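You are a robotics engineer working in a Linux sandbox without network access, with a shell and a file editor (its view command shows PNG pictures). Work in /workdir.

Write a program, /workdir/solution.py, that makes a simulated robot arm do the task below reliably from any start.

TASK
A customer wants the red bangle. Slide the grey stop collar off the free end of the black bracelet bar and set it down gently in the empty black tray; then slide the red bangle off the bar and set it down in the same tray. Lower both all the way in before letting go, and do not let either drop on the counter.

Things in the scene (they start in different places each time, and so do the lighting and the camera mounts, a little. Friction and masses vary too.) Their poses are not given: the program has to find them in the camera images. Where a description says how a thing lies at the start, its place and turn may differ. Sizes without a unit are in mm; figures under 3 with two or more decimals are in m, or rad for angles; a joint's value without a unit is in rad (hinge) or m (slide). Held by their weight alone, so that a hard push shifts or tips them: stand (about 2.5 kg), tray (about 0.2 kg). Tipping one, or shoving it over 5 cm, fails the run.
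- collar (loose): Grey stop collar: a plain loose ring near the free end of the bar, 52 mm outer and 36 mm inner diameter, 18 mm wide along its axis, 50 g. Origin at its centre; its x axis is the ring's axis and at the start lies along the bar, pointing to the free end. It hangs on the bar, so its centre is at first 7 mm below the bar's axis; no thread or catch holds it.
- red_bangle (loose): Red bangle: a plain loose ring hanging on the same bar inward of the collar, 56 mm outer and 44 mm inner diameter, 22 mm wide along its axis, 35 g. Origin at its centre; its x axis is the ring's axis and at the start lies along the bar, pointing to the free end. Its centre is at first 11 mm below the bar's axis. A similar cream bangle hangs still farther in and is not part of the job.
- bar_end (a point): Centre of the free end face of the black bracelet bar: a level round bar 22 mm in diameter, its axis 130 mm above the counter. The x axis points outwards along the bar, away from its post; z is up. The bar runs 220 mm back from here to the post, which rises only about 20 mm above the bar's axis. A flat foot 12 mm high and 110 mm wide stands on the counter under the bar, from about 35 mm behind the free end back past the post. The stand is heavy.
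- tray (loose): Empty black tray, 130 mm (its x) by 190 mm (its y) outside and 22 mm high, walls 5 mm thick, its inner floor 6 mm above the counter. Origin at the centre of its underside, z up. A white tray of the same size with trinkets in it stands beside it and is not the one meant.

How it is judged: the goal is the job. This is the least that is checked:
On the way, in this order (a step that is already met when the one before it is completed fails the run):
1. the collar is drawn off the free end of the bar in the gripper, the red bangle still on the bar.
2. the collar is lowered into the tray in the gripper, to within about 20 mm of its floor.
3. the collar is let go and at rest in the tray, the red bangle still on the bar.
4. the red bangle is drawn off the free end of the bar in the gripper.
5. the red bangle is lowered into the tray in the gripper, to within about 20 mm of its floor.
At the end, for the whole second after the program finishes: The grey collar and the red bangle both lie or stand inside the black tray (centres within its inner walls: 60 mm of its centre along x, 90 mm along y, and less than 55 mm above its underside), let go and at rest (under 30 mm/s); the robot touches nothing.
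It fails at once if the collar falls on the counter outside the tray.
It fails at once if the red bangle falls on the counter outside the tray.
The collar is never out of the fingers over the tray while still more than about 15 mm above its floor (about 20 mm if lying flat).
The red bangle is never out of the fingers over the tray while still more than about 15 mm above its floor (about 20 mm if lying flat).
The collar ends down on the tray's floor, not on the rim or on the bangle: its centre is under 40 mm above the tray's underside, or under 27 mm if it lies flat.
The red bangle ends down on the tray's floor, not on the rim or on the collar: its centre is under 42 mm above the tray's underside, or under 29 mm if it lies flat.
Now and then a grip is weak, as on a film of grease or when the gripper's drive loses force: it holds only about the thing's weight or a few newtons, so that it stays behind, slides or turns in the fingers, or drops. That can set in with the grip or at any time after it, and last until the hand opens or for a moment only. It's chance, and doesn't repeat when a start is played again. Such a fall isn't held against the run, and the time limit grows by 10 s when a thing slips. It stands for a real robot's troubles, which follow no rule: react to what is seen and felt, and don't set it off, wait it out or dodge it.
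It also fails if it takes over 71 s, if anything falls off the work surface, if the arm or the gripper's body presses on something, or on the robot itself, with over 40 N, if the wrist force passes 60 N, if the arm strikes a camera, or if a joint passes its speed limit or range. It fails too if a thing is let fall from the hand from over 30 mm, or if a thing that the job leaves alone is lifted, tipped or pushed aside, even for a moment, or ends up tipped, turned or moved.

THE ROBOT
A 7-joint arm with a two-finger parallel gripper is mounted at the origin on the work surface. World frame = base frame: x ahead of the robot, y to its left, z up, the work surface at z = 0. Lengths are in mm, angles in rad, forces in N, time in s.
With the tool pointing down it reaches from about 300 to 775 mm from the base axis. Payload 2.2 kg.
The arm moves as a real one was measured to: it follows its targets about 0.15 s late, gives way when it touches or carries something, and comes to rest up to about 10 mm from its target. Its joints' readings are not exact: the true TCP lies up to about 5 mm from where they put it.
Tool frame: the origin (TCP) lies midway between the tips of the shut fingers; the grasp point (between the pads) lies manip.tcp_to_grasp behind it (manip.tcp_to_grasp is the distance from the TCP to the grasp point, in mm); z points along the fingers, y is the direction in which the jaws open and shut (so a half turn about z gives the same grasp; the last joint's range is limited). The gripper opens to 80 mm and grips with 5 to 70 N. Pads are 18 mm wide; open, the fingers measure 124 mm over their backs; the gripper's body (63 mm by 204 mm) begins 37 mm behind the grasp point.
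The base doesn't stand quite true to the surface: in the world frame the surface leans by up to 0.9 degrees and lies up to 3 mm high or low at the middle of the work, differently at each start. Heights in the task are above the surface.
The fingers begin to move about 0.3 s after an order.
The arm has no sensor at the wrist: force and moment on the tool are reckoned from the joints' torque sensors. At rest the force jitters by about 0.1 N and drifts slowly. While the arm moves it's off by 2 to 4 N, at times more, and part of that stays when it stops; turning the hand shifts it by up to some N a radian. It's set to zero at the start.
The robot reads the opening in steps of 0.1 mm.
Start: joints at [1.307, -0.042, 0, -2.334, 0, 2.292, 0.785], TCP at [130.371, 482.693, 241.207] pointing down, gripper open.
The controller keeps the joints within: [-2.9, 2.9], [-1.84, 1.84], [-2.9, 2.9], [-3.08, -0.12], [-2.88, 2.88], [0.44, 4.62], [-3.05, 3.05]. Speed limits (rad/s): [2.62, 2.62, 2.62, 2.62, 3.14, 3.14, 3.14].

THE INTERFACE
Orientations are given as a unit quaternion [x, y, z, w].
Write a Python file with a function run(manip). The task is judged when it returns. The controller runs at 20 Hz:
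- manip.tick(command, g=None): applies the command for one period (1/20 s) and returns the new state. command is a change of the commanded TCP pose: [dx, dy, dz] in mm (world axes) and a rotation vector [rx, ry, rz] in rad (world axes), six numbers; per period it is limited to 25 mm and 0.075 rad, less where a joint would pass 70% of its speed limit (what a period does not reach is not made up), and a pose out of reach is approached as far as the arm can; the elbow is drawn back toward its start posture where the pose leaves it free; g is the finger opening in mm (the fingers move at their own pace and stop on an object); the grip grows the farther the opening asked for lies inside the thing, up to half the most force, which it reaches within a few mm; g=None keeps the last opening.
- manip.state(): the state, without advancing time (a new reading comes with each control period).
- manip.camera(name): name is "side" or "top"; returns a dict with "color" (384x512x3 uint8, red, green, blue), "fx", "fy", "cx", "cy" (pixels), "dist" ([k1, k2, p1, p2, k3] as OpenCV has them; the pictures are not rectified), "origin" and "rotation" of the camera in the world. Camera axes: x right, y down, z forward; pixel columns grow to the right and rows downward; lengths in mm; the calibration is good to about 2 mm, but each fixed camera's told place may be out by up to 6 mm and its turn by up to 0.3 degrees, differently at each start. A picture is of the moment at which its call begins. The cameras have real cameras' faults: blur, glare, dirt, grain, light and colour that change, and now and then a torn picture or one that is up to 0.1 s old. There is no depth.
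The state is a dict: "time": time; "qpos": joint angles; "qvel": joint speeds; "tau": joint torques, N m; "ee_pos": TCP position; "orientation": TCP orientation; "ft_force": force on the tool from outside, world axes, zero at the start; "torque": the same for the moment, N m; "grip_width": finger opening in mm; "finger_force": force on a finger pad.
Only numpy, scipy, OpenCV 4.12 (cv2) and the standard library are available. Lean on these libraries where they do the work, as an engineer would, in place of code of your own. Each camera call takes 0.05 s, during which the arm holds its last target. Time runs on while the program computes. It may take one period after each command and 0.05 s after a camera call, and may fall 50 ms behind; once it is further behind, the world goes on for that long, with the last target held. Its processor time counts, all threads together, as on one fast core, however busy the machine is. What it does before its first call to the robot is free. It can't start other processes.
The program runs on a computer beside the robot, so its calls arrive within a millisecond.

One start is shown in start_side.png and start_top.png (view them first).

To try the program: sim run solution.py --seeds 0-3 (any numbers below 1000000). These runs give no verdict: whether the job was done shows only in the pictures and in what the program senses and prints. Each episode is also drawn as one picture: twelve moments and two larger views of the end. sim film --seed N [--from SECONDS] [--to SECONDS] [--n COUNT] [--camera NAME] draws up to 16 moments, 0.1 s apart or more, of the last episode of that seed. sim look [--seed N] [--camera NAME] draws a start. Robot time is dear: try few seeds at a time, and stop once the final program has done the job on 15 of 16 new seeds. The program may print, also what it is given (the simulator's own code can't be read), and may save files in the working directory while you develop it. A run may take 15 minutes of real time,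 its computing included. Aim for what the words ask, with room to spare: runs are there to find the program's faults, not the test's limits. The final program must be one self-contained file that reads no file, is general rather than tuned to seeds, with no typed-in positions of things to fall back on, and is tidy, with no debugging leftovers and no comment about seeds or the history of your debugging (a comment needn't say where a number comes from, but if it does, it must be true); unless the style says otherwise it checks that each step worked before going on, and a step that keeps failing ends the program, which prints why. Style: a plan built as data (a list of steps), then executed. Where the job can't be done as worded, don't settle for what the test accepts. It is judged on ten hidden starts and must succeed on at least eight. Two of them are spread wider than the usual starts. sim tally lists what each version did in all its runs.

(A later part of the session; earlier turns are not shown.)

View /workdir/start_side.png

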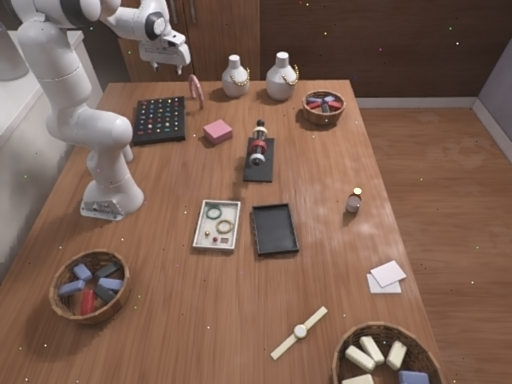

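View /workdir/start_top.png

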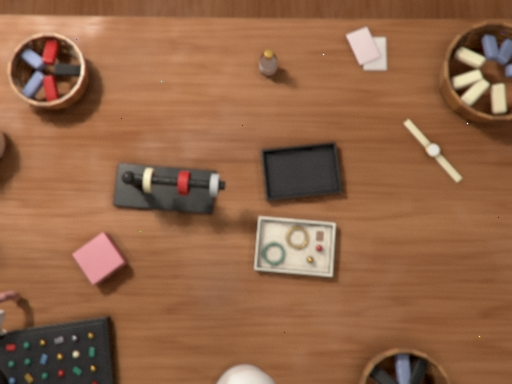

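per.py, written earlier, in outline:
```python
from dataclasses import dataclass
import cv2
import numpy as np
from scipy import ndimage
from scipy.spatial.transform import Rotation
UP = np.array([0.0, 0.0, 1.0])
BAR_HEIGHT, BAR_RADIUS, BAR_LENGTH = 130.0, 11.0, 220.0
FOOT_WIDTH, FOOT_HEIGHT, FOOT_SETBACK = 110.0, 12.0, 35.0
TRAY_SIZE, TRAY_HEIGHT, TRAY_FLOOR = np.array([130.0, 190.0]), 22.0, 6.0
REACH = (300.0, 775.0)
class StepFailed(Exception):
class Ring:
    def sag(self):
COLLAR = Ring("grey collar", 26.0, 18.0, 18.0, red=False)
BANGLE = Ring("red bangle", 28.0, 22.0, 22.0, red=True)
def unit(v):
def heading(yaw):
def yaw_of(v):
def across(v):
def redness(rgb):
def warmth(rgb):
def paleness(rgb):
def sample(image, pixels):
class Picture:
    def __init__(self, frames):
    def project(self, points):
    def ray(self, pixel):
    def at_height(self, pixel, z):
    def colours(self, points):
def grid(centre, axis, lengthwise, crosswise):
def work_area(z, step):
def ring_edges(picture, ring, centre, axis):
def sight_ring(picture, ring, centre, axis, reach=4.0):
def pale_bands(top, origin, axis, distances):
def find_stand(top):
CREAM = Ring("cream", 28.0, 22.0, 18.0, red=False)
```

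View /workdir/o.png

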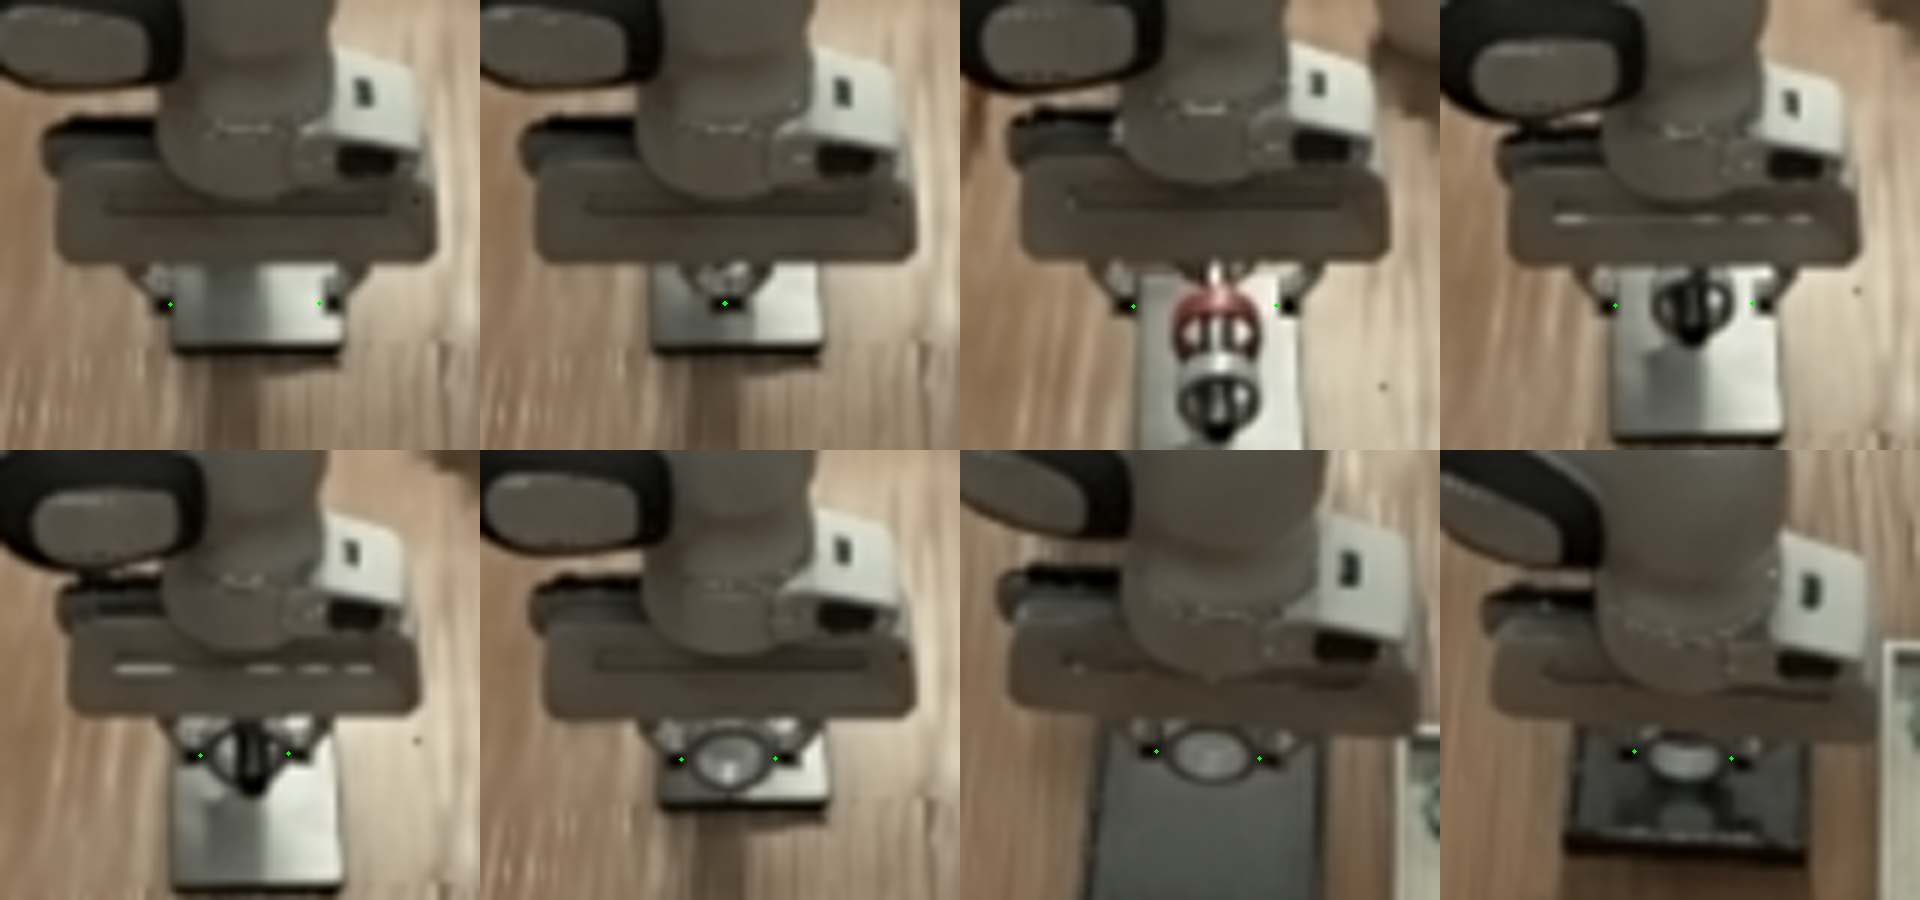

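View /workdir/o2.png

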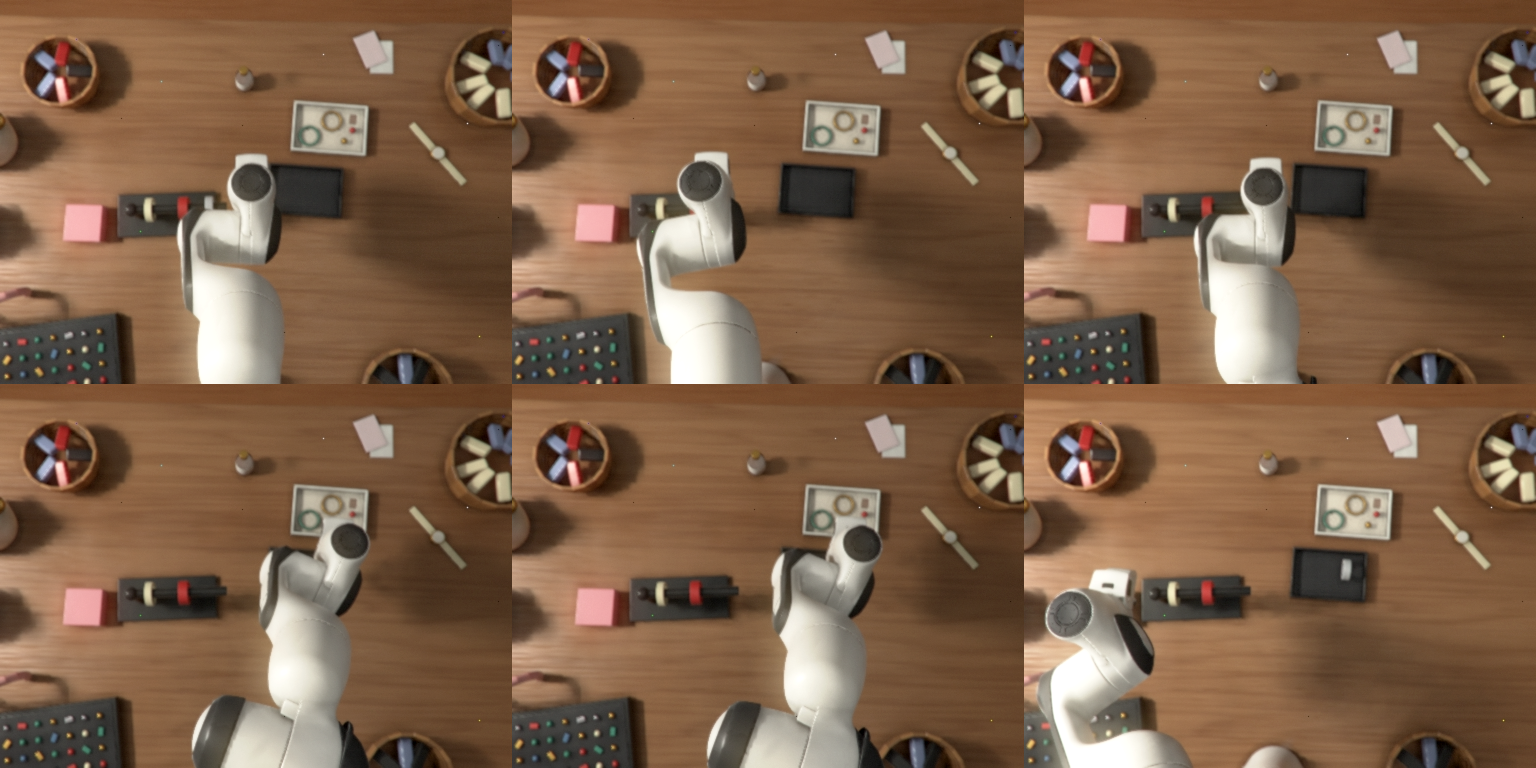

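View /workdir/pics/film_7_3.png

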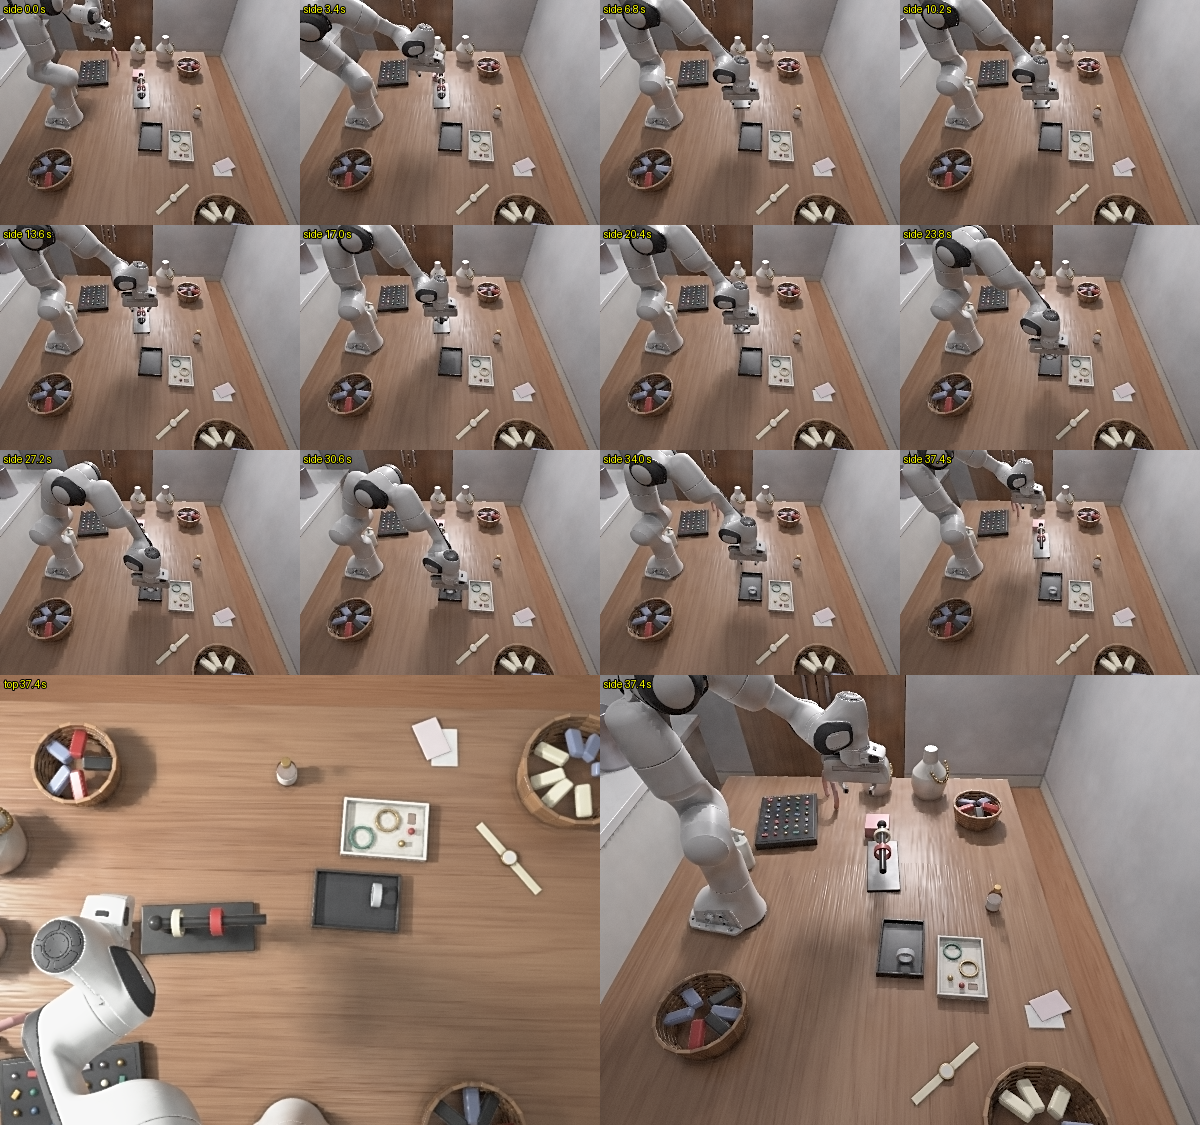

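```bash
cd /workdir; cat > a2.py <<'E'
import pickle
from per import *
from scipy.optimize import least_squares
np.set_printoptions(precision=2,suppress=True,linewidth=200)
log,pics,cs,ax,end,tc,ty=pickle.load(open('data/ex1.pkl','rb'))
d=pickle.load(open('data/s3.pkl','rb'))
for c in (d['top'][0],d['top'][3],pics['start']['top'][0],pics['away']['top'][0]): print(c['origin'],c['rotation']*1000)
g=lambda c:c['color'][:130].mean(2).astype(np.float32)
ref=g(pics['start']['top'][1]);w=cv2.createHanningWindow(ref.shape[::-1],cv2.CV_32F)
for c in d['top']: print('cap',np.array(cv2.phaseCorrelate(ref.copy(),g(c),w)[0]))
for k in pics: print(k,[np.round(cv2.phaseCorrelate(ref.copy(),g(c),w)[0],2) for c in pics[k]['top']], pics[k]['top'][1]['color'][:100].mean((0,1)))
ims=[];obs=[]
for k in pics:
    if k=='start':continue
    p=Picture(pics[k]['top']);s=pics[k]['s'];Rm=Rotation.from_quat(s['orientation']).as_matrix()
    c=s['ee_pos']-301*Rm[:,2];a=np.linspace(0,2*np.pi,48,endpoint=False)[:,None];u=np.cos(a)*Rm[:,0]+np.sin(a)*Rm[:,1]
    st=np.arange(-9,9,.2);sh=np.stack(np.meshgrid(st,st),-1).reshape(-1,1,2);f=np.log(p.rgb.mean(2)+20);res=[]
    for r in np.arange(27,36,1.):
        con=sample(f,p.project(c+(r+2)*u)+sh)-sample(f,p.project(c+(r-2)*u)+sh);sc=(np.sign(con)*np.sqrt(abs(con))).mean(1);res.append((sc.max(),r,sh[sc.argmax(),0]))
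    sc,r,dd=max(res,key=lambda x:x[0]);px=p.project(c)+dd
    print(k,round(sc,2),r,dd,c,p.at_height(px,c[2])-c);obs.append((p,s['ee_pos'],Rm,px))
    x,y=px.astype(int);im=cv2.resize(p.rgb[y-35:y+35,x-35:x+35,::-1].astype(np.uint8),None,fx=5,fy=5,interpolation=cv2.INTER_CUBIC)
    for q in p.project(c+r*u)+dd: cv2.circle(im,tuple(((q-[x-35,y-35]+.5)*5).astype(int).tolist()),1,(0,255,0),-1)
    ims.append(im)
r=least_squares(lambda x:np.concatenate([p.project(e-x[0]*Rm[:,2]+[x[1],x[2],0])-px for p,e,Rm,px in obs]),[300,0,0]);print(r.x,r.fun)
cv2.imwrite('o.png',np.vstack([np.hstack(ims[:5]),np.hstack(ims[5:10])]))
E
python3 a2.py
```

View /workdir/o.png

```text
[ 291.89  -25.3  1247.45] [ 712.62 -696.81   52.92  -61.83]
[ 291.89  -25.3  1247.45] [ 712.62 -696.81   52.92  -61.83]
[ 291.89  -25.3  1247.45] [ 712.62 -696.81   52.92  -61.83]
[ 291.89  -25.3  1247.45] [ 712.62 -696.81   52.92  -61.83]
cap [-0.   0.5]
cap [-0.02  0.49]
cap [0.04 0.52]
cap [-0.02  0.51]
start [array([-0.  ,  0.49]), array([-0. ,  0.5]), array([0.  , 0.46])] [131.23  93.78  65.39]
open [array([-0.  ,  0.48]), array([-0.01,  0.54]), array([-0.01,  0.52])] [137.18  98.45  68.95]
shut [array([-0.01,  0.51]), array([0.01, 0.47]), array([0.02, 0.51])] [127.44  90.86  63.07]
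hover [array([-0.03,  0.51]), array([0.01, 0.49]), array([0.  , 0.48])] [128.78  91.92  63.97]
around [array([0.  , 0.51]), array([0.01, 0.53]), array([0.01, 0.51])] [139.18 100.    70.18]
grip [array([0.  , 0.49]), array([0.02, 0.52]), array([0.01, 0.51])] [131.15  93.74  65.38]
drawn [array([0.01, 0.49]), array([0.02, 0.52]), array([-0.  ,  0.48])] [127.99  91.34  63.46]
carried [array([0.  , 0.49]), array([-0.02,  0.49]), array([0. , 0.5])] [120.69  85.64  58.99]
touch [array([-0.01,  0.51]), array([-0.01,  0.49]), array([0.02, 0.49])] [123.41  87.78  60.69]
up [array([0.03, 0.49]), array([0.02, 0.51]), array([0.03, 0.5 ])] [120.24  85.24  58.7 ]
away [array([0.01, 0.5 ]), array([0.01, 0.48]), array([0.02, 0.5 ])] [141.84 102.01  71.64]
open 0.84 32.0 [ 2.  -0.6] [434.95  -1.9  441.79] [ 1.09 -3.32  0.  ]
shut 0.84 32.0 [2.2 0.4] [434.71  -2.08 441.86] [-0.6  -3.69  0.  ]
hover 0.8 32.0 [3.  0.6] [428.11  97.38 486.82] [-0.86 -4.78  0.  ]
around 0.79 32.0 [3.  0.2] [428.97  96.31 414.21] [-0.24 -5.19  0.  ]
grip 0.79 32.0 [2.8 0.2] [428.88  96.36 414.29] [-0.25 -4.85 -0.  ]
drawn 0.83 32.0 [2.4 0.4] [432.25  19.08 422.67] [-0.6  -4.12  0.  ]
carried 0.83 32.0 [0.8 0.8] [ 494.07 -175.3   400.57] [-1.42 -1.4   0.  ]
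touch 0.8 32.0 [1.2 0.6] [ 486.83 -173.49  321.28] [-1.13 -2.29  0.  ]
up 0.84 32.0 [1.  0.6] [ 487.05 -174.22  408.05] [-1.04 -1.73  0.  ]
away 0.61 31.0 [ 5.2 -0.8] [341.19 293.86 540.51] [ 1.3  -7.34  0.  ]
[291.29   1.31  -3.44] [ 0.19  0.9  -0.01 -0.11  0.12 -0.26 -0.25  0.01 -0.05  0.01 -0.09 -0.15  0.16 -0.22 -0.24 -0.26 -0.02 -0.26  0.13  0.25]
```

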